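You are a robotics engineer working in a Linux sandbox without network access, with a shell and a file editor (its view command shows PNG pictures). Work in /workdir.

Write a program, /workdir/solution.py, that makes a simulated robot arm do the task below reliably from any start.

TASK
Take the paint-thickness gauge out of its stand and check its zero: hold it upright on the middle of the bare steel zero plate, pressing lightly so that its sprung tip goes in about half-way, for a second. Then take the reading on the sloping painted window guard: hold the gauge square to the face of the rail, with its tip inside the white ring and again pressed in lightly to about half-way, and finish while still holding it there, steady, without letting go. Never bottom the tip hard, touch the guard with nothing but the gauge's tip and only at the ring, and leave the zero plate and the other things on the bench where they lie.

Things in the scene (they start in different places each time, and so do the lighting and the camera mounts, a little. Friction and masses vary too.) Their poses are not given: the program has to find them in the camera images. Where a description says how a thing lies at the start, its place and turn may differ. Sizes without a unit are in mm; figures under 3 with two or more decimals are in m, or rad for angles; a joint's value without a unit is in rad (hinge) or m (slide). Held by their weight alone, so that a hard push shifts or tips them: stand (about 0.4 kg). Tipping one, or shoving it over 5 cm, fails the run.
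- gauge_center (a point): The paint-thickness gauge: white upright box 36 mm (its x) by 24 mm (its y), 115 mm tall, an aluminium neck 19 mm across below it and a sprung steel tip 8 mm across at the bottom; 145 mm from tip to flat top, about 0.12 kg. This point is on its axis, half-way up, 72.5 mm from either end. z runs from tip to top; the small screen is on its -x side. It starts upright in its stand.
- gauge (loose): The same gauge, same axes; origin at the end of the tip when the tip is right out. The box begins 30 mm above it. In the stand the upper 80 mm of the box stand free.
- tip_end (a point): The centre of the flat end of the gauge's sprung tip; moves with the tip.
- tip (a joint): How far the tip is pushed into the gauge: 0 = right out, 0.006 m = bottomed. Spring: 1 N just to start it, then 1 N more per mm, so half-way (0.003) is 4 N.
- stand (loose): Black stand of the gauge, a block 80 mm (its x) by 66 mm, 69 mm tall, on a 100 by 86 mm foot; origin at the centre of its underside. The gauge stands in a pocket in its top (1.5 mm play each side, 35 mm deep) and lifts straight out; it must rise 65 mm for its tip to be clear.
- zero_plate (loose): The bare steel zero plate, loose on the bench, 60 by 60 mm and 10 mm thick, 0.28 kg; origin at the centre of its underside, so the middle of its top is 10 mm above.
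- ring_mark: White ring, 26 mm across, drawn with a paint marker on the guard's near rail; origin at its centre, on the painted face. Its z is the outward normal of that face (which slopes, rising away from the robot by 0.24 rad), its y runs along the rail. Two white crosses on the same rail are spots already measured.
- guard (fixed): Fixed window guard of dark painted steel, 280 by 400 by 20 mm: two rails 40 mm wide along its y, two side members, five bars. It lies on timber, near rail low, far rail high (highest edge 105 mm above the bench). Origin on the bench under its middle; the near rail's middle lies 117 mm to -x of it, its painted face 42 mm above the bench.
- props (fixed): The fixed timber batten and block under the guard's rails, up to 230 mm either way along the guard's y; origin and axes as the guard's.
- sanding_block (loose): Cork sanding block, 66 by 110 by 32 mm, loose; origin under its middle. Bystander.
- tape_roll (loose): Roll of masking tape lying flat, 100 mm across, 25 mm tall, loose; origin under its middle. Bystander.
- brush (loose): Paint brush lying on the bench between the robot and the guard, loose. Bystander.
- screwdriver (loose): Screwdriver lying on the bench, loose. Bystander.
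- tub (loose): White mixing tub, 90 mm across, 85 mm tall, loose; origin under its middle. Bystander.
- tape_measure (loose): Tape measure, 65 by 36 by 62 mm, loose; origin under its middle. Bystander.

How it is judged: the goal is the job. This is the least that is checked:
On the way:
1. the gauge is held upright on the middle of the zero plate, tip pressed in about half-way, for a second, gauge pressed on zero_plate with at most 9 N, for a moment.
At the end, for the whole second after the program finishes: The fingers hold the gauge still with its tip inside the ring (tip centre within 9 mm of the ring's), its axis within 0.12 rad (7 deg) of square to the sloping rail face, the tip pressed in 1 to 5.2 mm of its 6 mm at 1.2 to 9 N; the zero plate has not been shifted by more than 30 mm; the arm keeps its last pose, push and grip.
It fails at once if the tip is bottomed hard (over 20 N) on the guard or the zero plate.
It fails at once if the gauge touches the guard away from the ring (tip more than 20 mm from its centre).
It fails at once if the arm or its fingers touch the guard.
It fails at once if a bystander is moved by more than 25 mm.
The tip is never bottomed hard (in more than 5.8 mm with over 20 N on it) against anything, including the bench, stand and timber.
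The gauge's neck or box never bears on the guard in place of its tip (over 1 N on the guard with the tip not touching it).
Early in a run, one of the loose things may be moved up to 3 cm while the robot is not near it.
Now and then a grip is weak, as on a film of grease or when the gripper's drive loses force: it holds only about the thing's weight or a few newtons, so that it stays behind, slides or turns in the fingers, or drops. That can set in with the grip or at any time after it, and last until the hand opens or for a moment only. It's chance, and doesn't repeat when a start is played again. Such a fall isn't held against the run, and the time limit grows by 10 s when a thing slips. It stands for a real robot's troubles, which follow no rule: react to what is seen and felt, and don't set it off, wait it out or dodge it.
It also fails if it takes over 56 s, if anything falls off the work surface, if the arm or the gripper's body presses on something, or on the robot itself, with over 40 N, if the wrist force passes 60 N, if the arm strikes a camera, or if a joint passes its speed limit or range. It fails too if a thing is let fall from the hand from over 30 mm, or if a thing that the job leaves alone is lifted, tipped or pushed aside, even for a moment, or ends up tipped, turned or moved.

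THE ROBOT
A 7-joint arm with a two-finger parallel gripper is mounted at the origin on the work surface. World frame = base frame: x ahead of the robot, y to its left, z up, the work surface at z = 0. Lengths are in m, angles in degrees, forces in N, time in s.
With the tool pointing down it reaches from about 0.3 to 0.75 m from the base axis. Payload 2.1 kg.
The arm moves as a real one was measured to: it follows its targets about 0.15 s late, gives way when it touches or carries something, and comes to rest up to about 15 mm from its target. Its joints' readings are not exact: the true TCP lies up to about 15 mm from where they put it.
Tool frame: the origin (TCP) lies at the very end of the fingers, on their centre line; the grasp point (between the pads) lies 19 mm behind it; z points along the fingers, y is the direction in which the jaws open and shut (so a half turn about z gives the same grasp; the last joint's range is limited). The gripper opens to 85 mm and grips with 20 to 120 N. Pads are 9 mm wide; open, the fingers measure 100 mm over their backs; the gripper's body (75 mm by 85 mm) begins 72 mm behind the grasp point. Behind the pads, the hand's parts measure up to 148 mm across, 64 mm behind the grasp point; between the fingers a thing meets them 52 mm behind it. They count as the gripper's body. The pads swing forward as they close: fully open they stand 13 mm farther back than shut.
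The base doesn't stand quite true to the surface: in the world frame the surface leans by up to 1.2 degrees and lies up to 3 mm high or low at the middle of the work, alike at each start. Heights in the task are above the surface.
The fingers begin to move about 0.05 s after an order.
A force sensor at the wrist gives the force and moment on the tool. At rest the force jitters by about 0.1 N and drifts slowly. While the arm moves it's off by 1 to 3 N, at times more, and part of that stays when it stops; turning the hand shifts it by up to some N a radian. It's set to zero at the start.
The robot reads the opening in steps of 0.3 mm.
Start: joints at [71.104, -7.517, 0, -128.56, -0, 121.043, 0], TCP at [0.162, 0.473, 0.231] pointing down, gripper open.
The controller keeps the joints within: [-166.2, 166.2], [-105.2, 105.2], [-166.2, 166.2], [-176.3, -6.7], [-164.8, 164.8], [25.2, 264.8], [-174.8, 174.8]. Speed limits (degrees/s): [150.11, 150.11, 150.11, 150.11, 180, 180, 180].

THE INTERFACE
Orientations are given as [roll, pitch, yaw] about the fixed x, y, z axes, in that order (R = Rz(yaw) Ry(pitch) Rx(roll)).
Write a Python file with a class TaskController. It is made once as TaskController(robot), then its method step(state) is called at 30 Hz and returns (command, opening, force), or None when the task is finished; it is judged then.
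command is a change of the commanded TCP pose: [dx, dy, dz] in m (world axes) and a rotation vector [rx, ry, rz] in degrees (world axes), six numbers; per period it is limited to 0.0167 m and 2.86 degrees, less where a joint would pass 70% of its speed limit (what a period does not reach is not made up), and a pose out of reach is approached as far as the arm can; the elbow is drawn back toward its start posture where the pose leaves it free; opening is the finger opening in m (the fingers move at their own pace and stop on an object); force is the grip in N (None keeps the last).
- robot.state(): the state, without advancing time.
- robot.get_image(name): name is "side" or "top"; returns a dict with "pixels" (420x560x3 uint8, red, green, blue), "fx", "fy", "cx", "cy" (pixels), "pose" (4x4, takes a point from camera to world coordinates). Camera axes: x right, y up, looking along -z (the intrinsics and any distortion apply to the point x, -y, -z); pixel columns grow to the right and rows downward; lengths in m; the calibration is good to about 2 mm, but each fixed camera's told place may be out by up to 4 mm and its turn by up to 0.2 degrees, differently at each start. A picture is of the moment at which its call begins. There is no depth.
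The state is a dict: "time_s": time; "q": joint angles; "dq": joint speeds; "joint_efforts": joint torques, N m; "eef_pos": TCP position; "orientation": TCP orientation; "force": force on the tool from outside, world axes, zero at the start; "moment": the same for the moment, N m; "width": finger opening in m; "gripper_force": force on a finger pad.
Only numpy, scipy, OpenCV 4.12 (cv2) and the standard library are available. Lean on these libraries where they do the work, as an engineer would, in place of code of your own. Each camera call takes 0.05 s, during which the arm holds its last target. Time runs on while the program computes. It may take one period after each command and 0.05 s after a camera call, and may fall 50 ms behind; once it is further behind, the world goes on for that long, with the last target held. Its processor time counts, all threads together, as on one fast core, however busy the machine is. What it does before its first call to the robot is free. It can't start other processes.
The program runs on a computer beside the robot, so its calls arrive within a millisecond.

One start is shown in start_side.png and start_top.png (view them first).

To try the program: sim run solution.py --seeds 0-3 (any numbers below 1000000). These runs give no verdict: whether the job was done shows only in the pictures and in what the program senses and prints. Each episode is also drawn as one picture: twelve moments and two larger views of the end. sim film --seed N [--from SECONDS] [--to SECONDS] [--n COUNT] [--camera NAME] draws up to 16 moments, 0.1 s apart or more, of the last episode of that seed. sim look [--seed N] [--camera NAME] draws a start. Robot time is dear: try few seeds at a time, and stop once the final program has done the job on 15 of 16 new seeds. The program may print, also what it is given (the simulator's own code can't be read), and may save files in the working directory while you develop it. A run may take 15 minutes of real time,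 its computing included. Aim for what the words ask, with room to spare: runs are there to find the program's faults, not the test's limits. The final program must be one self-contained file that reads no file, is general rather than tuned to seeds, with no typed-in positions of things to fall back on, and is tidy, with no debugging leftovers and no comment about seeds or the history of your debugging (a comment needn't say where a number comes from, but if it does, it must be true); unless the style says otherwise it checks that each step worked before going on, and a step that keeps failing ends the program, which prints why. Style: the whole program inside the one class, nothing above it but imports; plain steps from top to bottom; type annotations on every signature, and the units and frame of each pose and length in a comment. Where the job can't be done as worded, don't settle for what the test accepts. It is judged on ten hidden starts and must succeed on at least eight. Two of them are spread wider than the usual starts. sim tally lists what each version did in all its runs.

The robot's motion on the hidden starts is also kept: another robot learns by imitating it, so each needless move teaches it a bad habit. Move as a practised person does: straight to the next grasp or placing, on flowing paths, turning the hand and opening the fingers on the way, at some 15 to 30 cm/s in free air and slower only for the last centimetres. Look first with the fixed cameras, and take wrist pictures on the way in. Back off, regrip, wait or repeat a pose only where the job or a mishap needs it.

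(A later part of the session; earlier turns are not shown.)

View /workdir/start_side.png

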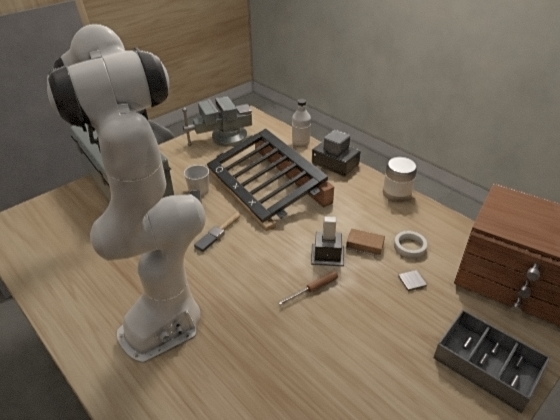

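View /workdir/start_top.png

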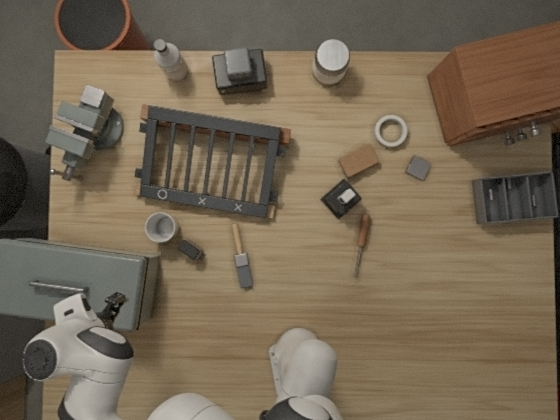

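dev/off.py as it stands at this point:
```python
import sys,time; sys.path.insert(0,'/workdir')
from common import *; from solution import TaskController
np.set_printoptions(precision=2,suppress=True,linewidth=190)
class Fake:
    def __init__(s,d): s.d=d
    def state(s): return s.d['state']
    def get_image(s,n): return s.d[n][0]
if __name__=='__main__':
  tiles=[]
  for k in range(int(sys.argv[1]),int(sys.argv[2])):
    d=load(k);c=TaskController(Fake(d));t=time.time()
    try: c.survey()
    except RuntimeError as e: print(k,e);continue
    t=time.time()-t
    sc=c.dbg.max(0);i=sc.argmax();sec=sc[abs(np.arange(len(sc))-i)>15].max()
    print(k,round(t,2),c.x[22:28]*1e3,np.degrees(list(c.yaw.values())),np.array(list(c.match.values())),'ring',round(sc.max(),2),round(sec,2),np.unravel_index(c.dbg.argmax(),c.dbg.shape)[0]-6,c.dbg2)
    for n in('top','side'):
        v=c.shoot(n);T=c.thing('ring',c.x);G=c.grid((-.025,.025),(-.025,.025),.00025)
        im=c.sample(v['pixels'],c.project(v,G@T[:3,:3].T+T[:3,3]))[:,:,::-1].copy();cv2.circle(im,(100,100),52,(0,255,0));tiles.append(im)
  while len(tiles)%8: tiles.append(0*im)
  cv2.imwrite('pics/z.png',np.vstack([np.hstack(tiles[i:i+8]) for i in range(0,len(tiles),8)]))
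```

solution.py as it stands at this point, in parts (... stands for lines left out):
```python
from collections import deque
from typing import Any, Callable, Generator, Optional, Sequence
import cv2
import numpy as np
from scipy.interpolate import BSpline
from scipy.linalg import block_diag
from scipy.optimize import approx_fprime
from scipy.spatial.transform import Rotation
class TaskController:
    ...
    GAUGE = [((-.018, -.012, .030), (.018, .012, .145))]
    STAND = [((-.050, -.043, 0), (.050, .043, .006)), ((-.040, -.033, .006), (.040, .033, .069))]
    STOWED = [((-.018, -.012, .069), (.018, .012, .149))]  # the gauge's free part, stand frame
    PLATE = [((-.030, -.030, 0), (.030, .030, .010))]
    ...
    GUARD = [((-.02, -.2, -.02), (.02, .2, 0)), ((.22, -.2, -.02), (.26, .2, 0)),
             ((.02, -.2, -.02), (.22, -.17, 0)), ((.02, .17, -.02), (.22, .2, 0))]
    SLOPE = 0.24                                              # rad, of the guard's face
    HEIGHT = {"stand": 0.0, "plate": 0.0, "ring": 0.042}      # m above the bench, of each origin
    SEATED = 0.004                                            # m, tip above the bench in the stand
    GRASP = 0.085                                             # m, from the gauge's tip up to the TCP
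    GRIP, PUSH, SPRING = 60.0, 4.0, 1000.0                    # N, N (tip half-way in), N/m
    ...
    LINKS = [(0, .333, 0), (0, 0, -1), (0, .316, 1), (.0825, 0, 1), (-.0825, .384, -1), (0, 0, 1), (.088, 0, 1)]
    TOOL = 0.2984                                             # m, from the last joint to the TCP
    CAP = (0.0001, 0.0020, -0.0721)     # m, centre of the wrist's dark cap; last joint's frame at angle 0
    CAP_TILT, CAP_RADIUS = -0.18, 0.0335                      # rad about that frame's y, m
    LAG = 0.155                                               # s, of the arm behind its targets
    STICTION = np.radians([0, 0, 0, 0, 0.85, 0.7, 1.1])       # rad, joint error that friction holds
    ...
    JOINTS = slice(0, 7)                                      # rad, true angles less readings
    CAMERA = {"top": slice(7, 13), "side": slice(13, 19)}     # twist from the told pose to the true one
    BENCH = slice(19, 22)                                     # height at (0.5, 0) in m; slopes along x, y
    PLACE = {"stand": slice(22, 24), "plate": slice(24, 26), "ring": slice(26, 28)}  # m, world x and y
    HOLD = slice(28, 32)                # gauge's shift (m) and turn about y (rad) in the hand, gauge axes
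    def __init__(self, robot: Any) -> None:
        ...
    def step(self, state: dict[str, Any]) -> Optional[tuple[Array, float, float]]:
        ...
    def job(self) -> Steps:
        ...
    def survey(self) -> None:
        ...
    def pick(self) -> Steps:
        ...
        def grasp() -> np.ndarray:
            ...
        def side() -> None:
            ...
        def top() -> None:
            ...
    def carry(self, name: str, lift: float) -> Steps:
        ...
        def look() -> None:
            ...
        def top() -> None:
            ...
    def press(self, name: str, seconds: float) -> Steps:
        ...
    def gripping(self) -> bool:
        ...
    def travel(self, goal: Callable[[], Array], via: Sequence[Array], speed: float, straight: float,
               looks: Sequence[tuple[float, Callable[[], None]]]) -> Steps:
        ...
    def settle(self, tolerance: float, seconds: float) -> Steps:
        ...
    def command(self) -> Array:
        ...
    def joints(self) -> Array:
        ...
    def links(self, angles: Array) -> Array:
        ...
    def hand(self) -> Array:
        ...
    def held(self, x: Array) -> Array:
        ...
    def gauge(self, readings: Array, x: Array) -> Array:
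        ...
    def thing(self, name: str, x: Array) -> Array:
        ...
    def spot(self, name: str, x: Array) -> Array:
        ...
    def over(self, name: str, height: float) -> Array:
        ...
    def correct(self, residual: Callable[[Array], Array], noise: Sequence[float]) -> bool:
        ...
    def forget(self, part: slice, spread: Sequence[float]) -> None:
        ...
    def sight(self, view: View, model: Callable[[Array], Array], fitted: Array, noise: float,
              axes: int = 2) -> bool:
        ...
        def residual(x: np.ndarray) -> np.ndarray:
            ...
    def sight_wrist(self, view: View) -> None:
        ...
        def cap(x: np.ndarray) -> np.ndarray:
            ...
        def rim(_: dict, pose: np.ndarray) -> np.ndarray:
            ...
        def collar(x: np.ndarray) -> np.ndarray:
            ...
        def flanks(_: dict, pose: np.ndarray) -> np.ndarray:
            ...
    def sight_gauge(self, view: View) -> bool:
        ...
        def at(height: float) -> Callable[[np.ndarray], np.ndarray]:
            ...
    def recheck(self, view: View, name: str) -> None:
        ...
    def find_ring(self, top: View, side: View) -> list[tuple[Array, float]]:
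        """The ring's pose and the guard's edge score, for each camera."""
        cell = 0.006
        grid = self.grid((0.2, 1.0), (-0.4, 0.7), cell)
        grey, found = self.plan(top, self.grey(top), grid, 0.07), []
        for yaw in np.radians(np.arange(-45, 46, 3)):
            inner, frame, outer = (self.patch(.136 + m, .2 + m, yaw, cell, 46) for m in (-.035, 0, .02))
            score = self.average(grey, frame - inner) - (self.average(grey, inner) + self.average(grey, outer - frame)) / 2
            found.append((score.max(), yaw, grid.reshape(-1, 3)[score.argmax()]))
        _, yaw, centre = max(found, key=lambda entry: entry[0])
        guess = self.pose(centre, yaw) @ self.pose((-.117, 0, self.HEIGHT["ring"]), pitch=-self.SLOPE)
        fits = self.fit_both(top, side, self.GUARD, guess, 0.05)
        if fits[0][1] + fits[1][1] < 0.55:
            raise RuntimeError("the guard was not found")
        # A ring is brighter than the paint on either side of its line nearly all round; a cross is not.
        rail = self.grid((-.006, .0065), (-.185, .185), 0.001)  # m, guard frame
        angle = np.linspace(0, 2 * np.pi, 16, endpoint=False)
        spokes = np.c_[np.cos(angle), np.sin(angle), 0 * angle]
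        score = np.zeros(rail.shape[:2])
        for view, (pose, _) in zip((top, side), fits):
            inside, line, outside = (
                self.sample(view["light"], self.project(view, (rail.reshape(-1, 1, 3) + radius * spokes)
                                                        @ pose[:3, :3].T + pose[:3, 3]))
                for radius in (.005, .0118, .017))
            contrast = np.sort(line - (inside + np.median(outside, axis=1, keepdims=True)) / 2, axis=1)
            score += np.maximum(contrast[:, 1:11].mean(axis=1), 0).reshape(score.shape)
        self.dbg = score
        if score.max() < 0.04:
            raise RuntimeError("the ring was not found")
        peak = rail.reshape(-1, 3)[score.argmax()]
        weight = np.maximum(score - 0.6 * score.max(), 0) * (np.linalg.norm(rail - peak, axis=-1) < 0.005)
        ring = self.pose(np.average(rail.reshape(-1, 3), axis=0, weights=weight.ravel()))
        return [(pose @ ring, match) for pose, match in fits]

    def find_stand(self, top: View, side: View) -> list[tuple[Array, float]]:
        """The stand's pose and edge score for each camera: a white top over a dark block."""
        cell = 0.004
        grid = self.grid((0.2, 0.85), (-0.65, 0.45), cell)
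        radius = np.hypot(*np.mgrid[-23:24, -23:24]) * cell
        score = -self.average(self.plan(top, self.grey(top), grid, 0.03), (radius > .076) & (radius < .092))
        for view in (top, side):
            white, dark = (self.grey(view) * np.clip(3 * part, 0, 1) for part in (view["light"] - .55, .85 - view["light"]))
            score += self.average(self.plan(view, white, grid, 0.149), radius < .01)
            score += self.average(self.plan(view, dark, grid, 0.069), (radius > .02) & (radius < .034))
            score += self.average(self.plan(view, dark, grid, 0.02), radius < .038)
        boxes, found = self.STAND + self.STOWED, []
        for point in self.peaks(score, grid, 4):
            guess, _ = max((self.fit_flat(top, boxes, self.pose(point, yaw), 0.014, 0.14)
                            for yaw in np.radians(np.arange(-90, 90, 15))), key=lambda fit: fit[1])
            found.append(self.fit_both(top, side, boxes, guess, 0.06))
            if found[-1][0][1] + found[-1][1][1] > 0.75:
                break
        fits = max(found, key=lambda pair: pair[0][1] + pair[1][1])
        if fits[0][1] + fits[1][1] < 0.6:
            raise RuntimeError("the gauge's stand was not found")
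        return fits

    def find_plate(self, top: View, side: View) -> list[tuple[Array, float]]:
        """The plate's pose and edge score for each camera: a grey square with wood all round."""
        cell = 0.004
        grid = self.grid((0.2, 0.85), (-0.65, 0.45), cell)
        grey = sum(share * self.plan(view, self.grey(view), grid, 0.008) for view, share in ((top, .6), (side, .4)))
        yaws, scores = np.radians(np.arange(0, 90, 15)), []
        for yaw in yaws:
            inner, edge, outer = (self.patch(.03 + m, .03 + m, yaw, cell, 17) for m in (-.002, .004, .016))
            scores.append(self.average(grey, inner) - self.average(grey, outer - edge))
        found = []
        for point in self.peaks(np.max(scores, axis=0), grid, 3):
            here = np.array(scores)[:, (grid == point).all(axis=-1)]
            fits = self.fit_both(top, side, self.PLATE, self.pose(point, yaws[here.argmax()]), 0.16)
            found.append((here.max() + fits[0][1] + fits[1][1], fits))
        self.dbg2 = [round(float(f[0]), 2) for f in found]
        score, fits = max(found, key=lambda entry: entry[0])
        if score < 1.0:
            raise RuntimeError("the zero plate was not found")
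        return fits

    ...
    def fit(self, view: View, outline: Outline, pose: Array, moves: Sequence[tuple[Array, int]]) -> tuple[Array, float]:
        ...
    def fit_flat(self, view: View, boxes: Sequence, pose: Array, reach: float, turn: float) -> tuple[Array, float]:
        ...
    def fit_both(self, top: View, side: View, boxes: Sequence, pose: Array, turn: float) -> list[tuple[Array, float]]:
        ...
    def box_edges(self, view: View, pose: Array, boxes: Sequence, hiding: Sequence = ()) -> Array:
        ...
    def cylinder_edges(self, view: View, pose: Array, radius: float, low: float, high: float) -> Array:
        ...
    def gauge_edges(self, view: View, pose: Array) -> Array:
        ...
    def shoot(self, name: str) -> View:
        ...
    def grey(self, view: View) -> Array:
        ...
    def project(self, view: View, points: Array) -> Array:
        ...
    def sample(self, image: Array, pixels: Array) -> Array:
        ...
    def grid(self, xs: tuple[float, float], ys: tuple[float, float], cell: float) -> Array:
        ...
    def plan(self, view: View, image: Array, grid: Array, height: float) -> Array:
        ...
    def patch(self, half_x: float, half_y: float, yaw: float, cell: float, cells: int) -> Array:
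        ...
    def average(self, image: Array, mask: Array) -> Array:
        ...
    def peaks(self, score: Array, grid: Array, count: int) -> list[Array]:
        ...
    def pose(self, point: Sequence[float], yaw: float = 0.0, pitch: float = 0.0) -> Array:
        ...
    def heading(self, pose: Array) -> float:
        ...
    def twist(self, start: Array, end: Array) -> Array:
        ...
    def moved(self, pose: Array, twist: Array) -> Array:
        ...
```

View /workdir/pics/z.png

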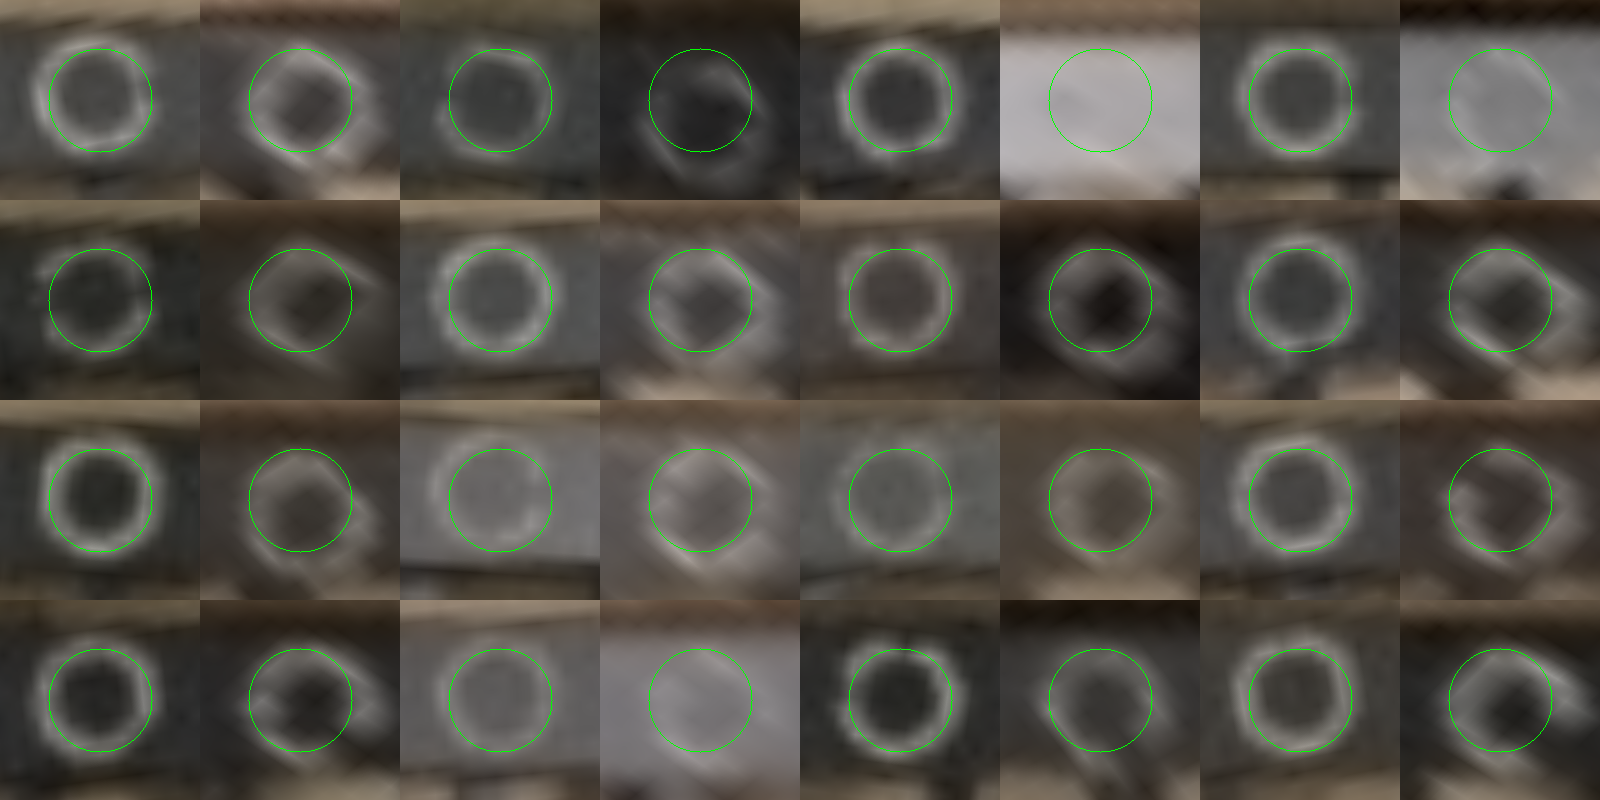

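```bash
cd /workdir; python3 - <<'E'
s=open('solution.py').read()
a=s.index("        score = np.zeros(rail.shape[:2])");b=s.index("    def find_stand")
s=s[:a]+'''        scores = []
        for view, (pose, _) in zip((top, side), fits):
            inside, line, outside = (
                self.sample(view["light"], self.project(view, (rail[:, None] + radius * spokes) @ pose[:3, :3].T + pose[:3, 3]))
                for radius in (.005, .0125, .018))
            contrast = np.sort(line - (inside + np.median(outside, axis=1, keepdims=True)) / 2, axis=1)
            scores.append(np.maximum(contrast[:, 1:11].mean(axis=1), 0))
        both = scores[0] + scores[1]
        self.dbg = both.reshape(13, -1)
        if both.max() < 0.05:
            raise RuntimeError("the ring was not found")
        near = np.linalg.norm(rail - rail[both.argmax()], axis=1) < 0.007
        rings = []
        for own, (pose, match) in zip(scores, fits):
            score = near * (own if own[near].max() > 0.06 else both)  # glare may hide it from one camera
            centre = np.average(rail, axis=0, weights=np.maximum(score - 0.5 * score.max(), 0))
            self.dbg3.append(np.r_[centre[:2] * 1e3, own[near].max()])
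            rings.append((pose @ self.pose(centre), match))
        return rings

'''+s[b:]
s=s.replace("(-.185, .185), 0.001)","(-.185, .185), 0.001).reshape(-1, 3)").replace("        cell = 0.006\n","        cell = 0.006; self.dbg3=[]\n")
s=s.replace("[round(float(f[0]), 2) for f in found]","[(round(float(f[0]), 2),f[1][0][0][:2,3]) for f in found]")
open('solution.py','w').write(s)
E
sed -i 's/,c.dbg2)/,c.dbg2[1],c.dbg3[1]-c.dbg3[0],c.dbg3[0][0])/; s/print(k,round(t,2),c.x\[22:28\]\*1e3,np.degrees(list(c.yaw.values())),np.array(list(c.match.values())),/print(k,c.x[22:24],/' dev/off.py; python3 dev/off.py 0 16
cat > dev/wrap.txt <<'E'

import pickle, os, time
Base=TaskController
class TaskController(Base):
    def __init__(s,robot):
        s.log=[];s.views=[];s.ev=[];s.phase='';s.inject={}
        Base.__init__(s,robot)
    def shoot(s,n):
        v=Base.shoot(s,n); s.views.append(dict({k:a for k,a in v.items() if k not in('colour','light')},t=s.state['time_s'],x=s.x.copy(),phase=s.phase,state=s.state)); return v
    def fit(s,view,o,p,m):
        r=Base.fit(s,view,o,p,m)
        if s.state['time_s']>.5: s.ev.append((s.state['time_s'],'fit',view['name'],getattr(o,'__qualname__','').split('.<locals>')[0].split('.')[-1]+'.'+o.__name__,round(r[1],2),np.round((r[0]-p)[:3,3]@view['pose'][:3,:2]*1e3,1),np.round(np.degrees(np.linalg.norm(s.twist(p,r[0])[3:])),1)))
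        return r
    def correct(s,res,n):
        e=res(s.x); ok=Base.correct(s,res,n)
        if not ok or n[0]<.1: s.ev.append((s.state['time_s'],'correct',ok,np.round(e*(1e3 if n[0]<.1 else 1),1)))
        return ok
    def step(s,st):
        g=s.script
        r=Base.step(s,st); names=[]
        while g is not None and getattr(g,'gi_frame',None) is not None:
            names.append(g.gi_code.co_name+(':'+g.gi_frame.f_locals['name'] if 'name' in g.gi_frame.f_locals else '')); g=g.gi_yieldfrom
        ph='/'.join(names[1:])
        if ph!=s.phase: s.ev.append((st['time_s'],'PHASE',ph))
        s.phase=ph
        s.log.append(dict(st,target=s.target,sent=s.sent,x=s.x.copy(),phase=ph,slack=s.slack,trim=s.trim,opening=s.opening))
        if r is None:
            s.phase='end'
            for n in('top','side','side'): s.shoot(n)
            k=len([f for f in os.listdir('data') if f[:3]=='run'])
            pickle.dump(dict(log=s.log,views=s.views,ev=s.ev,yaw=s.yaw,match=s.match,wood=s.wood),open(f'data/run{k}.pkl','wb'))
            M=np.linalg.inv(s.thing('ring',s.x))@s.gauge(s.joints(),s.x)
            print('run',k,'t %.1f'%st['time_s'],'tip-ring mm',np.round(M[:3,3]*1e3,1),'tilt %.1f'%np.degrees(np.arccos(M[2,2])),'hold',np.round(s.x[s.HOLD]*1e3,1),' '.join(e[2] for e in s.ev if e[1]=='PHASE' and '/' not in e[2]))
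        return r
E
cat > dev/run.sh <<'E'
cd /workdir; cat solution.py dev/wrap.txt $2 > dev/logged.py; sim run dev/logged.py --seeds $1 | grep -v 'printed:' | sed 's/(forces smoothed.*limit)//'
E
cat > dev/log.py <<'E'
import sys; sys.path.insert(0,'/workdir')
from off import *
np.set_printoptions(precision=1,suppress=True,linewidth=190)
d=pickle.load(open(f'data/run{sys.argv[1]}.pkl','rb'));c=TaskController(Fake(load(0)))
step=int(sys.argv[2]);t0,t1=(float(a) for a in sys.argv[3:5]) if len(sys.argv)>3 else (0,99)
rows=[(e[0],'   >> '+' '.join(map(str,e[1:]))) for e in d['ev']]
L=d['log']
if step:
  for i in range(0,len(L),step):
    l=L[i];H=c.links(np.radians(l['q'])+l['x'][:7])[-1];e=c.twist(L[max(i-5,0)]['target'],H)
    rows.append((l['time_s'],f"{H[:3,3]*1e3} e{e[:3]*1e3} {np.degrees(e[3:])} F{l['force']} w{l['width']*1e3:.1f} g{l['gripper_force']:.0f} sl{np.degrees(l['slack'][4:])}"))
for t,r in sorted(rows,key=lambda r:r[0]):
    if t0<=t<=t1: print(f'{t:.2f}',r)
E
bash dev/run.sh 0; python3 dev/log.py 0 3 2.5 30
```

```text
0 [ 0.52 -0.2 ] ring 0.62 0.07 3 (1.2, array([0.29, 0.19])) [ 3.72  3.   -0.02] 0.8348486792801444
1 [ 0.46 -0.38] ring 0.27 0.06 6 (1.23, array([0.32, 0.16])) [4.95 0.56 0.02] 0.3764716217793025
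2 [ 0.41 -0.24] ring 0.47 0.09 -2 (1.42, array([0.28, 0.16])) [ 0.09 -0.01 -0.45] -1.5395933976166234
3 [ 0.59 -0.33] ring 0.51 0.07 1 (1.27, array([0.27, 0.18])) [ 1.32  0.23 -0.33] 0.26527512567621153
4 [ 0.41 -0.19] ring 0.5 0.04 1 (1.29, array([0.29, 0.19])) [ 2.3  3.4 -0. ] -0.11320185043338706
5 [ 0.57 -0.29] ring 0.67 0.06 1 (1.26, array([0.26, 0.17])) [ 2.11  1.82 -0.06] 0.1983115954062066
6 [ 0.5  -0.43] ring 0.78 0.05 1 (1.29, array([0.32, 0.13])) [1.82 2.6  0.11] 0.02344842167473652
7 [ 0.45 -0.2 ] ring 0.56 0.04 3 (1.36, array([0.25, 0.2 ])) [3.82 0.52 0.03] 0.28131364280959115
8 [ 0.38 -0.3 ] ring 0.55 0.04 2 (1.06, array([0.42, 0.38])) [ 5.14  0.57 -0.17] 0.14419907171659027
9 [ 0.48 -0.15] ring 0.25 0.05 5 (1.21, array([0.27, 0.16])) [3.97 3.22 0.06] 0.11315402078606153
10 [ 0.5  -0.18] ring 0.38 0.05 2 (1.22, array([0.27, 0.18])) [2.57 4.03 0.02] 0.9617252765233434
11 [ 0.41 -0.29] ring 0.68 0.04 1 (0.98, array([0.25, 0.22])) [ 2.37  2.3  -0.03] -0.05586016437945652
12 [ 0.6  -0.29] ring 0.74 0.07 1 (0.95, array([0.44, 0.39])) [ 2.4   2.53 -0.08] 0.08329016232459285
13 [ 0.43 -0.21] ring 0.29 0.08 -1 (1.32, array([0.34, 0.14])) [ 2.78  2.26 -0.09] -1.8660071409913785
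14 [ 0.59 -0.33] ring 0.8 0.06 0 (1.2, array([0.3 , 0.18])) [ 0.36  1.78 -0.23] 0.15250560414652337
15 [ 0.46 -0.24] ring 0.61 0.06 1 (1.2, array([0.27, 0.21])) [ 3.78  3.47 -0.07] -0.6432958267395747
seed 0: ran (18.27 s, 0.34 s of it while the program computed)
  peaks : {'wrist_N': 2.81, 'joint_speed': 0.31}
    run 0 t 16.8 tip-ring mm [ 1.5  0.8 -1.5] tilt 0.1 hold [-0.7  0.2 -1.3 -7.6] pick press:plate press:ring 
seed 0 drawn, picture: /workdir/pics/film_25_0.png
1 run
2.54 [429.4  56.9 225.4] e[-7.7  6.4  5. ] [ 1.1 -1.2  0.9] F[-2.2 -0.7  0.7] w62.1 g0 sl[-0.8  0.7 -1.1]
2.64 [441.9  29.7 223.4] e[-6.4  5.9  3.5] [ 0.5 -1.2  0.9] F[ 0.5 -0.3 -0.4] w62.1 g0 sl[-0.8  0.7 -1.1]
2.74 [453.5   1.3 221.5] e[-4.9  4.7  1.9] [-0.2 -1.   0.9] F[ 1.7  1.9 -2.6] w62.1 g0 sl[-0.6  0.7 -1.1]
2.84 [463.4 -28.  220.1] e[-3.6  2.9  0.9] [-0.9 -0.7  0.9] F[ 0.6 -0.7  0.4] w62.1 g0 sl[ 0.8  0.7 -1.1]
2.94 [471.8 -54.3 219. ] e[-3.5  4.2  0.5] [-0.8 -0.5  0.5] F[ 2.1  0.7 -0.4] w62.1 g0 sl[ 0.8  0.7 -1.1]
3.04 [479.7 -78.6 217.8] e[-3.8  7.5  0.8] [-0.1 -0.4  0. ] F[ 0.3 -0.6  1.8] w62.1 g0 sl[ 0.8  0.7 -1.1]
3.14 [ 487.4 -104.5  216.2] e[-4.3  8.8  1.4] [ 0.2 -0.3 -0.3] F[ 0.7 -0.2  0.5] w62.1 g0 sl[ 0.8  0.7 -1.1]
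3.24    >> fit side fit_flat.<lambda> 0.47 [-0.1 -1.2] 0.0
3.24    >> fit side sight_wrist.rim 0.59 [0.7 0.9] 0.0
3.24    >> fit side sight_wrist.flanks 0.37 [ 0.6 -0. ] 0.0
3.24 [ 495.2 -131.2  214.1] e[-4.5  9.   2.8] [ 0.4 -0.3 -0.4] F[ 1.4 -1.4  0.9] w62.1 g0 sl[ 0.8  0.7 -1.1]
3.36    >> fit top sight_wrist.rim 0.66 [-0.4 -0.2] 0.0
3.44 [ 508.6 -174.9  202.2] e[ 1.  -8.7 -3.6] [ 0.3  0.1 -1.4] F[ 0.7 -0.6  1.9] w62.1 g0 sl[ 0.8  0.7 -1.1]
3.51    >> fit side fit_flat.<lambda> 0.47 [-0.1 -1.1] 0.1
3.51    >> fit side sight_wrist.rim 0.6 [-0.  0.] 0.0
3.51    >> fit side sight_wrist.flanks 0.5 [-1.9 -0. ] 0.0
3.59 [ 515.4 -194.9  180.1] e[-1.9  5.1 -8.9] [ 0.4  0.4 -0.9] F[ 0.6 -1.   2.1] w62.1 g0 sl[ 0.8  0.7 -1.1]
3.62    >> fit top sight_wrist.rim 0.65 [-0.  -0.1] 0.0
3.74 [ 518.4 -204.6  142.6] e[ -0.3   0.2 -13.7] [ 0.   1.2 -0.6] F[ 0.4 -2.  -1.4] w62.1 g0 sl[ 0.8  0.7 -1.1]
3.84 [ 521.3 -205.8  122.2] e[ 2.6 -0.8 -8.8] [-0.3  1.5 -0.4] F[ 2.1 -0.2  0.1] w62.1 g0 sl[ 0.8  0.7 -1.1]
3.94 [ 523.1 -206.2  106.5] e[ 4.5 -1.1 -7.4] [-0.5  1.4 -0.3] F[ 0.4  0.4 -2.4] w62.1 g0 sl[ 0.8  0.7 -1.1]
4.04 [ 523.7 -207.3   97.8] e[ 5.  -2.1 -8.3] [-0.6  1.1 -0.2] F[ 0.8 -0.4 -0.3] w62.1 g0 sl[ 0.8  0.7 -1.1]
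4.14 [ 523.7 -208.5   94.7] e[ 5.  -3.3 -5.5] [-0.5  0.8 -0.2] F[ 0.7 -1.6 -0.6] w62.1 g0 sl[ 0.8  0.7 -1.1]
4.24 [ 523.6 -209.5   92.8] e[ 4.9 -4.3 -3. ] [-0.4  0.5 -0.2] F[ 0.8 -1.   0.6] w62.1 g0 sl[ 0.8  0.7 -1.1]
4.34 [ 523.3 -209.1   90.4] e[ 4.6 -3.9 -1.9] [-0.2  0.3 -0.2] F[ 0.3 -0.9 -0.4] w62.1 g0 sl[ 0.8  0.7 -1.1]
4.44 [ 522.8 -207.9   87.9] e[ 4.1 -2.7 -1.8] [-0.1  0.2 -0.1] F[ 0.7 -0.7 -0. ] w62.1 g0 sl[ 0.8  0.7 -1.1]
4.47    >> PHASE pick/settle
4.54 [ 522.5 -206.7   85.7] e[ 3.8 -1.5 -2. ] [ 0.   0.1 -0.1] F[ 0.9 -0.1 -0.2] w62.1 g0 sl[ 0.7  0.7 -1. ]
4.64 [ 522.5 -205.9   84.2] e[ 3.8 -0.7 -2.5] [ 0.2 -0.  -0.1] F[ 1.  -0.6 -0.1] w62.1 g0 sl[ 0.4  0.7 -0.9]
4.74 [ 522.6 -205.5   83.9] e[ 3.9 -0.2 -2.8] [ 0.3 -0.1 -0.2] F[ 0.6 -0.8  0. ] w62.1 g0 sl[-0.   0.7 -0.7]
4.84 [ 522.6 -204.9   84.5] e[ 3.9  0.3 -2.2] [ 0.5 -0.3 -0.2] F[ 0.6 -0.5  0.1] w62.1 g0 sl[-0.6  0.7 -0.4]
4.94 [ 521.9 -205.1   85.4] e[ 3.2  0.1 -1.3] [ 0.5 -0.3  0.1] F[ 1.2 -0.4  0.4] w62.1 g0 sl[-0.8  0.7  0. ]
5.04 [ 520.6 -205.9   86.2] e[ 1.9 -0.7 -0.6] [ 0.3 -0.2  0.5] F[ 0.5 -1.  -0.2] w62.1 g0 sl[-0.8  0.7  0.5]
5.08    >> fit side fit_flat.<lambda> 0.47 [-0.2  0. ] 0.4
5.08    >> PHASE pick
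5.19 [ 519.1 -206.1   86.7] e[ 0.5 -0.9 -0. ] [ 0.1 -0.1  0.6] F[ 0.4 -1.1 -0.1] w60.7 g0 sl[-0.8  0.7  0.5]
5.29 [ 518.8 -205.8   86.8] e[ 0.1 -0.6  0.1] [ 0.1 -0.   0.6] F[ 0.6 -0.8 -0. ] w48.0 g0 sl[-0.8  0.7  0.5]
5.39 [ 518.8 -205.6   86.8] e[ 0.1 -0.4  0.1] [ 0.1 -0.   0.6] F[ 0.5 -0.4 -0.1] w38.4 g0 sl[-0.8  0.7  0.5]
5.49 [ 518.8 -205.6   86.6] e[ 0.1 -0.4 -0.1] [ 0.1 -0.   0.6] F[ 0.8 -0.7  0.2] w29.2 g0 sl[-0.8  0.7  0.5]
5.59 [ 519.  -205.8   86.8] e[ 0.3 -0.6  0.1] [ 0.1 -0.1  0.5] F[ 0.2 -0.4 -0.7] w22.6 g59 sl[-0.8  0.7  0.5]
5.62    >> correct True [ 0.2 -0.5  0.2]
5.62    >> PHASE carry:plate/travel
5.69 [ 518.8 -205.7   86.7] e[ 0.1 -0.5  0. ] [ 0.1 -0.1  0.5] F[ 0.5 -0.8  0.4] w22.6 g59 sl[-0.8 -0.7  1.1]
5.79 [ 518.5 -205.7   86.8] e[-0.2 -0.5 -1. ] [ 0.1 -0.   0.3] F[ 1.5 -2.1 -0.2] w22.6 g59 sl[-0.8 -0.7  1.1]
5.89 [ 518.  -205.9   87.2] e[-0.7 -0.7 -4.2] [ 0. -0.  0.] F[ 0.6 -1.6 -1.3] w22.6 g59 sl[-0.8 -0.7  1.1]
5.99 [ 518.9 -205.8   89.9] e[ 0.3 -0.6 -6.3] [-0.1 -0.2 -0.1] F[ 1.5  0.  -1.4] w22.6 g59 sl[-0.8 -0.7  1.1]
6.09 [ 520.  -205.5   96. ] e[ 1.3 -0.3 -6.7] [-0.2 -0.5 -0.2] F[ 0.9 -0.8 -2.1] w22.6 g59 sl[-0.8 -0.7  1.1]
6.19 [ 519.8 -205.5  105.2] e[ 1.1 -0.3 -6.1] [-0.2 -0.7 -0.1] F[ 0.4 -2.  -1.7] w22.6 g59 sl[-0.8 -0.7  1.1]
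6.29 [ 519.7 -205.5  118. ] e[ 1.  -0.3 -4.6] [-0.2 -0.8 -0.1] F[-0.6 -2.8 -1.1] w22.6 g59 sl[-0.8 -0.7  1.1]
6.39 [ 519.7 -204.9  134.2] e[ 1.   0.3 -3.3] [-0.  -0.8 -0.1] F[ 0.4 -0.9 -2. ] w22.6 g59 sl[-0.8 -0.7  1.1]
6.49 [ 520.  -203.8  153.8] e[ 1.3  1.5 -2.7] [ 0.1 -0.7 -0.1] F[-0.9 -0.3 -3.3] w22.6 g59 sl[-0.8 -0.7 -1.1]
6.59 [ 518.5 -205.   176.2] e[ 1.9  1.7 -2.8] [ 0.1 -0.6  0.1] F[ 1.5 -0.  -1.9] w22.6 g59 sl[-0.8 -0.7 -1.1]
6.69 [ 507.1 -214.6  195. ] e[6.7 3.7 0.8] [-0.1 -0.2  0.3] F[5.1 1.3 1.5] w22.6 g59 sl[-0.8  0.7 -1.1]
6.79 [ 487.8 -234.1  205.1] e[ 8.9 -0.4  5.5] [-0.3  0.   0.2] F[ 1.4 -1.1 -0.2] w22.6 g59 sl[-0.8  0.7 -1.1]
6.89 [ 463.6 -255.7  206.4] e[ 7.  -6.2  5.8] [-0.2  0.2 -0.1] F[ 1.1 -2.1  2.1] w22.6 g59 sl[-0.8  0.7 -1.1]
6.99 [ 436.4 -272.   202.2] e[ 1.9 -6.7  3. ] [ 0.2  0.9 -0.3] F[ 0.9 -1.9  0.1] w22.6 g59 sl[-0.8  0.7 -1.1]
7.06    >> fit side fit_flat.<lambda> 0.47 [-0.2 -0. ] 0.3
7.06    >> fit side sight_wrist.rim 0.6 [ 0.5 -0. ] 0.0
7.06    >> fit side sight_wrist.flanks 0.49 [-1.1  0. ] 0.0
7.06    >> fit side sight_gauge.<lambda> 0.47 [-1.3 -0.9] 3.2
7.14 [ 400.8 -287.2  192.2] e[-12.8  -7.   -2.7] [ 0.9  1.6 -0.3] F[-0.8 -0.6  1.3] w22.6 g59 sl[-0.8  0.7 -1.1]
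7.21    >> fit top sight_wrist.rim 0.63 [ 0.3 -0.2] 0.0
7.29 [ 384.4 -294.1  178. ] e[-11.4  -1.1  -7.7] [ 0.8  1.1 -0.1] F[-0.9 -1.9 -0.7] w22.6 g59 sl[ 0.8  0.7 -1.1]
7.39 [ 380.  -292.4  163. ] e[-6.3  8.1  2.8] [0.7 0.4 0.1] F[-0.5  0.4  1.8] w22.6 g59 sl[ 0.8  0.7 -1.1]
7.42    >> fit side fit_flat.<lambda> 0.47 [-0.2  0. ] 0.3
7.42    >> fit side sight_wrist.rim 0.6 [0.5 0.3] 0.0
7.42    >> fit side sight_wrist.flanks 0.48 [ 1.2 -0. ] 0.0
7.42    >> fit side sight_gauge.<lambda> 0.4 [1.1 1.2] 2.4
7.54 [ 381.1 -290.4  139. ] e[-5.5 10.2 -0. ] [ 0.1 -0.1  0.2] F[ 0.6  0.9 -2.8] w22.6 g59 sl[ 0.8  0.7 -1.1]
7.64 [ 383.  -291.9  128. ] e[-3.7  8.6 -1.3] [-0.1 -0.2  0.2] F[ 0.5 -0.9 -1.3] w22.6 g59 sl[ 0.8  0.7 -1.1]
7.74 [ 384.6 -294.3  119. ] e[-2.3  6.   0.6] [-0.3 -0.4  0.1] F[ 0.4  0.  -1.3] w22.6 g59 sl[ 0.8  0.7 -1.1]
7.78    >> fit side fit_flat.<lambda> 0.44 [-0.2 -0.1] 0.7
7.78    >> fit side sight_wrist.rim 0.51 [-0.6  0.8] 0.0
7.78    >> fit side sight_wrist.flanks 0.56 [0.6 0. ] 0.0
7.78    >> fit side sight_gauge.<lambda> 0.34 [-1.7 -1. ] 0.2
7.89 [ 385.3 -297.3  110.3] e[-1.7  3.  -3.2] [-0.4 -0.4 -0. ] F[ 1.1 -0.1 -1.3] w22.6 g59 sl[ 0.8  0.7 -1.1]
7.99 [ 386.  -298.7  108.4] e[-1.1  1.6 -1.5] [-0.4 -0.4 -0.1] F[-0.  -1.  -1.3] w22.6 g59 sl[ 0.8  0.7 -1.1]
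8.09    >> PHASE press:plate
8.09 [ 386.8 -299.5  107.2] e[-0.6  0.8  1.4] [-0.4 -0.4 -0.1] F[ 0.6 -0.2 -0.8] w22.6 g59 sl[ 0.8  0.7 -1.1]
8.19 [ 387.3 -299.9  105.7] e[-0.2  0.4  1.8] [-0.3 -0.3 -0.1] F[ 0.6 -0.1 -0.8] w22.6 g59 sl[ 0.8  0.7 -1.1]
8.29 [ 387.5 -300.   104.1] e[-0.1  0.3  1.4] [-0.2 -0.2 -0.1] F[ 1.  -0.5 -1.3] w22.6 g59 sl[ 0.8  0.7 -1.1]
8.39 [ 387.6 -300.2  102.5] e[-0.   0.1  1. ] [-0.1 -0.1 -0. ] F[ 0.5 -0.8 -0.6] w22.6 g59 sl[ 0.8  0.7 -1.1]
8.49 [ 387.6 -300.3  101. ] e[0.  0.  0.8] [-0.1 -0.1 -0. ] F[ 0.7 -0.5 -0.9] w22.6 g59 sl[ 0.8  0.7 -1.1]
8.59 [ 387.6 -300.4   99.7] e[ 0.  -0.1  0.6] [-0.1 -0.  -0. ] F[ 0.7 -0.5 -1.4] w22.6 g59 sl[ 0.8  0.7 -1.1]
8.69 [ 387.6 -300.4   98.4] e[ 0.  -0.1  0.5] [-0.  0. -0.] F[ 0.5 -0.6 -1.1] w22.6 g59 sl[ 0.8  0.7 -1.1]
8.79 [ 387.7 -300.5   97.2] e[ 0.1 -0.2  0.5] [-0.  0. -0.] F[ 1.1 -0.5 -1.1] w22.6 g59 sl[ 0.8  0.7 -1.1]
8.89 [ 387.7 -300.5   96. ] e[ 0.1 -0.2  0.6] [-0.  0. -0.] F[ 0.4 -0.8 -1. ] w22.6 g59 sl[ 0.8  0.7 -1.1]
8.99 [ 387.8 -300.6   94.8] e[ 0.2 -0.3  0.6] [-0.  0. -0.] F[ 0.4 -0.9 -0.5] w22.6 g59 sl[ 0.8  0.7 -1.1]
9.09 [ 387.9 -300.7   93.6] e[ 0.3 -0.4  0.5] [-0.   0.1 -0. ] F[-0.  -0.7  0.3] w22.6 g59 sl[ 0.8  0.7 -1.1]
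9.19 [ 388.1 -300.8   93. ] e[ 0.5 -0.5  1.1] [-0.  0.  0.] F[ 0.3 -0.8  0.7] w22.6 g59 sl[ 0.8  0.7 -1.1]
9.29 [ 388.3 -300.9   92.9] e[ 0.7 -0.6  1.8] [-0. -0. -0.] F[ 0.5 -0.5  0.7] w22.6 g59 sl[ 0.8  0.7 -1.1]
9.39 [ 388.3 -300.9   92.9] e[ 0.7 -0.6  2.2] [-0. -0. -0.] F[ 0.1 -0.3  1.1] w22.6 g59 sl[ 0.8  0.7 -1.1]
9.49 [ 388.4 -301.    92.7] e[ 0.8 -0.7  2.5] [ 0. -0. -0.] F[ 0.1 -0.6  1.1] w22.6 g59 sl[ 0.8  0.7 -1.1]
9.59 [ 388.4 -301.    92.4] e[ 0.8 -0.7  2.6] [ 0.  -0.1 -0. ] F[ 0.5 -0.6  1.4] w22.6 g59 sl[ 0.8  0.7 -1.1]
9.69 [ 388.5 -301.    92.2] e[ 0.9 -0.7  2.7] [ 0.  -0.1 -0. ] F[ 0.4 -0.4  1.5] w22.6 g59 sl[ 0.8  0.7 -1.1]
9.79 [ 388.5 -301.    92.1] e[ 0.9 -0.7  2.9] [ 0.  -0.1 -0. ] F[ 0.1 -0.5  1.6] w22.6 g59 sl[ 0.8  0.7 -1.1]
9.89 [ 388.6 -301.    92. ] e[ 1.  -0.7  3.1] [ 0.  -0.1 -0. ] F[-0.1 -0.8  1.7] w22.6 g59 sl[ 0.8  0.7 -1.1]
9.99 [ 388.6 -301.1   91.8] e[ 1.  -0.8  3.2] [ 0.  -0.1 -0. ] F[ 0.  -0.5  1.9] w22.6 g59 sl[ 0.8  0.7 -1.1]
10.09 [ 388.7 -301.1   91.7] e[ 1.1 -0.8  3.3] [ 0.1 -0.1 -0.1] F[ 0.1 -0.7  2.2] w22.6 g59 sl[ 0.8  0.7 -1.1]
10.19 [ 388.7 -301.1   91.6] e[ 1.1 -0.8  3.4] [ 0.1 -0.1 -0.1] F[ 0.3 -0.3  2.3] w22.6 g59 sl[ 0.8  0.7 -1.1]
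10.29 [ 388.8 -301.1   91.5] e[ 1.2 -0.8  3.5] [ 0.1 -0.2 -0.1] F[ 0.1 -0.9  2.3] w22.6 g59 sl[ 0.8  0.7 -1.1]
10.39 [ 388.8 -301.1   91.4] e[ 1.2 -0.8  3.6] [ 0.1 -0.2 -0.1] F[ 0.2 -0.6  2. ] w22.6 g59 sl[ 0.8  0.7 -1.1]
10.49 [ 388.9 -301.1   91.4] e[ 1.3 -0.8  3.6] [ 0.1 -0.2 -0.1] F[-0.  -0.9  2.3] w22.6 g59 sl[ 0.8  0.7 -1.1]
10.59 [ 388.9 -301.1   91.3] e[ 1.3 -0.8  3.7] [ 0.1 -0.2 -0.1] F[ 0.2 -0.6  2.6] w22.6 g59 sl[ 0.8  0.7 -1.1]
10.69 [ 389.  -301.1   91.3] e[ 1.3 -0.8  3.8] [ 0.1 -0.2 -0.1] F[ 0.2 -0.7  2.7] w22.6 g59 sl[ 0.8  0.7 -1.1]
10.79 [ 389.  -301.1   91.3] e[ 1.4 -0.8  3.8] [ 0.1 -0.2 -0.1] F[-0.1 -0.8  2.5] w22.6 g59 sl[ 0.8  0.7 -1.1]
10.89 [ 389.  -301.1   91.2] e[ 1.4 -0.8  3.8] [ 0.1 -0.2 -0.1] F[ 0.1 -0.8  2.8] w22.6 g59 sl[ 0.8  0.7 -1.1]
10.99 [ 389.1 -301.1   91.2] e[ 1.4 -0.8  3.9] [ 0.1 -0.2 -0.1] F[-0.1 -0.5  2.4] w22.6 g59 sl[ 0.8  0.7 -1.1]
11.09 [ 389.1 -301.1   91.2] e[ 1.5 -0.8  3.9] [ 0.1 -0.3 -0.1] F[ 0.1 -0.6  2.6] w22.6 g59 sl[ 0.8  0.7 -1.1]
11.19 [ 389.1 -301.1   91.1] e[ 1.5 -0.8  3.9] [ 0.1 -0.3 -0.1] F[-0.1 -0.6  2.6] w22.6 g59 sl[ 0.8  0.7 -1.1]
11.29 [ 389.2 -301.1   91.1] e[ 1.5 -0.8  4. ] [ 0.1 -0.3 -0.1] F[-0.1 -0.8  2.4] w22.6 g59 sl[ 0.8  0.7 -1.1]
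11.36    >> correct True [0.6]
11.36    >> PHASE carry:ring/travel
11.39 [ 389.2 -301.1   91.1] e[ 1.5 -0.8  4. ] [ 0.2 -0.3 -0.1] F[-0.1 -0.8  2.7] w22.6 g59 sl[ 0.5 -0.7 -0.9]
11.49 [ 389.1 -301.    90.9] e[ 1.5 -0.7  3.9] [ 0.2 -0.3 -0.1] F[ 0.  -1.   2.5] w22.6 g59 sl[-0.  -0.7 -0.5]
11.59 [ 389.1 -301.    90.8] e[ 1.5 -0.7  0.5] [ 0.2 -0.3 -0.1] F[ 0.4 -1.1  3. ] w22.6 g59 sl[-0.7 -0.7 -0. ]
11.69 [ 389.4 -301.    91. ] e[ 1.7 -0.7 -3.8] [ 0.2 -0.3 -0.1] F[-0.4 -0.8  2.9] w22.6 g59 sl[-0.8 -0.7  0.5]
11.79 [ 390.6 -301.5   92.3] e[ 3.  -1.2 -8.3] [ 0.1 -0.4  0. ] F[ 0.2 -0.6  0.7] w22.6 g59 sl[-0.8 -0.7  1.1]
11.89 [ 391.8 -301.9   96.4] e[  4.2  -1.6 -12. ] [ 0.1 -0.3  0.1] F[ 1.1 -1.6 -2.5] w22.6 g59 sl[-0.8 -0.7  1.1]
11.99 [ 392.5 -302.4  105.1] e[  4.9  -2.1 -13.6] [ 0.1 -0.3  0.1] F[ 0.8 -0.6 -2.3] w22.6 g59 sl[-0.8 -0.7  1.1]
12.09 [ 393.1 -303.2  120.1] e[  5.5  -2.9 -12.3] [ 0.1 -0.3  0.1] F[ 1.8 -0.4 -2.7] w22.6 g59 sl[-0.8 -0.7  1.1]
12.19 [ 393.3 -303.4  140.6] e[ 5.6 -3.1 -9.4] [ 0.1 -0.4  0.1] F[ 0.7 -2.1 -1.4] w22.6 g59 sl[-0.8 -0.7  1.1]
12.29 [ 393.5 -298.6  163.7] e[ 4.6 -5.  -5.9] [ 0.2 -0.3  0. ] F[ 0.4 -2.3 -0.9] w22.6 g59 sl[ 0.7 -0.7  1.1]
12.39 [ 395.6 -281.7  182.1] e[ 2.2 -9.6  0.7] [0.2 0.1 0.1] F[-1.2 -1.1 -1.1] w22.6 g59 sl[0.8 0.3 1.1]
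12.49 [ 401.5 -254.7  192.8] e[ 3.  -8.   3.7] [0.1 0.5 0.3] F[-1.2  1.6 -0.7] w22.6 g59 sl[0.8 0.7 1.1]
12.59 [ 408.9 -224.1  198.1] e[ 4.9 -4.2  3.3] [-0.   0.8  0.6] F[ 0.6  0.8 -0.7] w22.6 g59 sl[0.8 0.7 1.1]
12.69 [ 412.5 -193.5  201. ] e[ 2.9 -1.1  1.5] [0.1 1.4 0.9] F[ 0.2 -1.2 -1.3] w22.6 g59 sl[0.8 0.7 1.1]
12.79 [ 414.9 -165.1  203.4] e[-0.4 -0.5  0.2] [0.3 1.9 1.1] F[-1.   0.4 -1.2] w22.6 g59 sl[0.8 0.7 1.1]
12.89 [ 418.6 -138.   205.9] e[-2.3 -1.4 -0.4] [0.3 1.9 1.1] F[-0.4 -1.5 -1.6] w22.6 g59 sl[0.8 0.7 1.1]
12.99 [ 423.4 -110.7  208.3] e[-3.3 -2.  -0.7] [0.2 1.7 1.1] F[ 0.5 -2.8 -0.9] w22.6 g59 sl[0.8 0.7 1.1]
13.09 [428.6 -82.8 210.5] e[-3.8 -2.2 -0.7] [0.1 1.4 1.1] F[ 1.8 -0.2 -1.2] w22.6 g59 sl[0.8 0.7 1.1]
13.19 [434.  -54.9 212.4] e[-4.3 -2.2 -0.5] [-0.1  1.   1. ] F[ 0.7  0.  -0.2] w22.6 g59 sl[0.8 0.7 1.1]
13.29 [439.4 -27.6 213.8] e[-4.9 -2.6 -0.1] [-0.2  0.6  0.8] F[ 1.3 -0.6 -2.5] w22.6 g59 sl[0.8 0.7 1.1]
13.39 [444.8  -1.3 214.6] e[-5.5 -3.3  0.4] [-0.3  0.3  0.6] F[ 1.7 -0.9 -1. ] w22.6 g59 sl[0.8 0.7 1.1]
13.49    >> fit side sight_wrist.rim 0.48 [-2.2 -0.3] 0.0
13.49    >> fit side sight_wrist.flanks 0.62 [1.5 0. ] 0.0
13.49    >> fit side sight_gauge.<lambda> 0.42 [ 4.7 -7.8] 3.6
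13.49    >> correct False [-1.5 -2.4]
13.49 [449.8  23.9 214.9] e[-6.7 -4.1  2. ] [-0.5 -0.2  0.3] F[-0.7  0.1 -1.5] w22.6 g59 sl[0.6 0.7 1.1]
13.64    >> fit top sight_wrist.rim 0.58 [-0.2 -0.2] 0.0
13.64 [454.7  55.1 212.9] e[-8.1  3.4  3.4] [-0.4 -1.  -0.6] F[-0.7  1.1 -1.3] w22.6 g59 sl[-0.8  0.7  1.1]
13.79 [460.8  70.5 199.9] e[-11.6  -5.7   6. ] [-0.6 -1.1 -0.4] F[-0.7 -1.2  0.5] w22.6 g59 sl[-0.8  0.7  1.1]
13.86    >> fit side sight_wrist.rim 0.51 [-0.9  1.1] 0.0
13.86    >> fit side sight_wrist.flanks 0.53 [ 1.7 -0. ] 0.0
13.86    >> fit side sight_gauge.<lambda> 0.48 [2.2 1.5] 4.8
13.94 [469.3  70.5 174.6] e[-8.6 -4.9  2.9] [-0.7 -0.7 -0.5] F[-0.5 -0.9 -1. ] w22.6 g59 sl[-0.8  0.7  1.1]
14.04 [474.3  69.6 157.9] e[-6.1 -5.4 -3.5] [-0.3 -0.3 -0.6] F[ 0.5 -0.6 -1.2] w22.6 g59 sl[-0.8  0.7  1.1]
14.14 [479.4  70.9 146. ] e[-2.4 -3.4 -3.6] [ 0.1  0.1 -0.5] F[ 1.  -0.4 -2. ] w22.6 g59 sl[-0.8  0.7  1.1]
14.21    >> fit side sight_wrist.rim 0.49 [-2.2 -0.4] 0.0
14.21    >> fit side sight_wrist.flanks 0.37 [-1.6  0. ] 0.0
14.21    >> fit side sight_gauge.<lambda> 0.5 [ 3.  -7.4] 2.8
14.21    >> correct False [-0.9 -2.3]
14.29 [484.4  74.3 136.6] e[ 1.7  0.3 -7.8] [ 0.2  0.1 -0.2] F[ 1.  -0.3 -1.2] w22.6 g59 sl[-0.8  0.7  1.1]
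14.39 [486.4  74.7 135.2] e[ 2.9  0.8 -5.2] [ 0.2  0.1 -0.2] F[ 0.9 -0.9 -0.9] w22.6 g59 sl[-0.8  0.7  1.1]
14.49 [487.5  73.1 135. ] e[ 3.2 -0.6 -0.9] [-0.  -0.1 -0.3] F[ 0.8 -0.6 -0.7] w22.6 g59 sl[-0.8  0.7  1.1]
14.53    >> PHASE press:ring
14.59 [487.9  71.6 134.8] e[ 3.1 -2.   0.8] [-0.2 -0.1 -0.3] F[ 0.7 -0.8 -1.1] w22.6 g59 sl[-0.8  0.7  1.1]
14.69 [488.   71.5 134.1] e[ 2.9 -2.1  1.6] [-0.2 -0.1 -0.3] F[ 0.6 -1.  -0.9] w22.6 g59 sl[-0.8  0.7  1.1]
14.79 [487.9  72.2 133. ] e[ 2.5 -1.4  1.7] [-0.2 -0.  -0.2] F[ 0.6 -1.  -0.6] w22.6 g59 sl[-0.8  0.7  1.1]
14.89 [487.8  72.9 131.7] e[ 2.1 -0.7  1.6] [-0.1  0.  -0.1] F[ 0.5 -1.2 -0.9] w22.6 g59 sl[-0.8  0.7  1.1]
14.99 [487.8  73.3 130.3] e[ 1.9 -0.2  1.3] [-0.1  0.1 -0.1] F[ 0.6 -0.9 -0.9] w22.6 g59 sl[-0.8  0.7  1.1]
15.09 [487.9  73.4 128.8] e[ 1.7 -0.1  0.9] [-0.   0.1 -0.1] F[ 0.2 -0.5 -0.6] w22.6 g59 sl[-0.8  0.7  1.1]
15.19 [487.9  73.4 127.2] e[ 1.4 -0.   0.6] [-0.   0.1 -0. ] F[ 1.  -0.6 -0.6] w22.6 g59 sl[-0.8  0.7  1.1]
15.29 [487.9  73.3 125.8] e[1.1 0.  0.3] [ 0.   0.1 -0. ] F[ 0.6 -0.5 -1. ] w22.6 g59 sl[-0.8  0.7  1.1]
15.39 [488.   73.3 124.9] e[1.  0.  0.6] [ 0.   0.1 -0. ] F[ 0.1 -1.2  0.7] w22.6 g59 sl[-0.8  0.7  1.1]
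15.49 [488.2  73.3 124.6] e[0.8 0.1 1.4] [-0. -0. -0.] F[-0.3 -0.9  1. ] w22.6 g59 sl[-0.8  0.7  1.1]
15.59 [488.2  73.4 124.4] e[0.7 0.2 1.8] [-0.1 -0.1 -0. ] F[-0.4 -1.   1.3] w22.6 g59 sl[-0.8  0.7  1.1]
15.69 [488.2  73.4 124.3] e[0.6 0.2 2.1] [-0.1 -0.1 -0. ] F[-0.3 -0.9  1.1] w22.6 g59 sl[-0.8  0.7  1.1]
15.79 [488.3  73.4 124.2] e[0.6 0.2 2.2] [-0.1 -0.1 -0. ] F[ 0.1 -0.6  1.3] w22.6 g59 sl[-0.8  0.7  1.1]
15.89 [488.3  73.4 124. ] e[0.6 0.2 2.4] [-0.1 -0.1 -0. ] F[-0.2 -0.7  1.5] w22.6 g59 sl[-0.8  0.7  1.1]
15.99 [488.4  73.4 123.8] e[0.6 0.2 2.5] [-0.1 -0.1 -0. ] F[-0.6 -0.6  1.8] w22.6 g59 sl[-0.8  0.7  1.1]
16.09 [488.4  73.4 123.7] e[0.6 0.3 2.6] [-0.1 -0.1 -0. ] F[-0.5 -0.6  2.1] w22.6 g59 sl[-0.8  0.7  1.1]
16.19 [488.5  73.4 123.6] e[0.6 0.3 2.7] [-0.1 -0.1 -0. ] F[-0.3 -0.5  1.9] w22.6 g59 sl[-0.8  0.7  1.1]
16.29 [488.5  73.4 123.5] e[0.5 0.3 2.8] [-0.1 -0.1 -0. ] F[-0.6 -0.7  2.1] w22.6 g59 sl[-0.8  0.7  1.1]
16.39 [488.5  73.4 123.4] e[0.5 0.3 2.9] [-0.1 -0.1 -0. ] F[-0.8 -0.7  2.3] w22.6 g59 sl[-0.8  0.7  1.1]
16.49 [488.5  73.4 123.3] e[0.5 0.3 3. ] [-0.1 -0.1 -0. ] F[-0.6 -0.7  2.3] w22.6 g59 sl[-0.8  0.7  1.1]
16.59 [488.5  73.4 123.3] e[0.5 0.3 3. ] [-0.1 -0.1 -0. ] F[-0.8 -0.7  2.2] w22.6 g59 sl[-0.8  0.7  1.1]
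16.69 [488.5  73.4 123.2] e[0.5 0.3 3. ] [-0.1 -0.1 -0. ] F[-0.8 -0.3  2.2] w22.6 g59 sl[-0.8  0.7  1.1]
16.79 [488.5  73.4 123.2] e[0.5 0.3 3.1] [-0.1 -0.2 -0. ] F[-0.8 -0.7  2.1] w22.6 g59 sl[-0.8  0.7  1.1]
16.82    >> correct True [2.8]
16.82    >> PHASE
```

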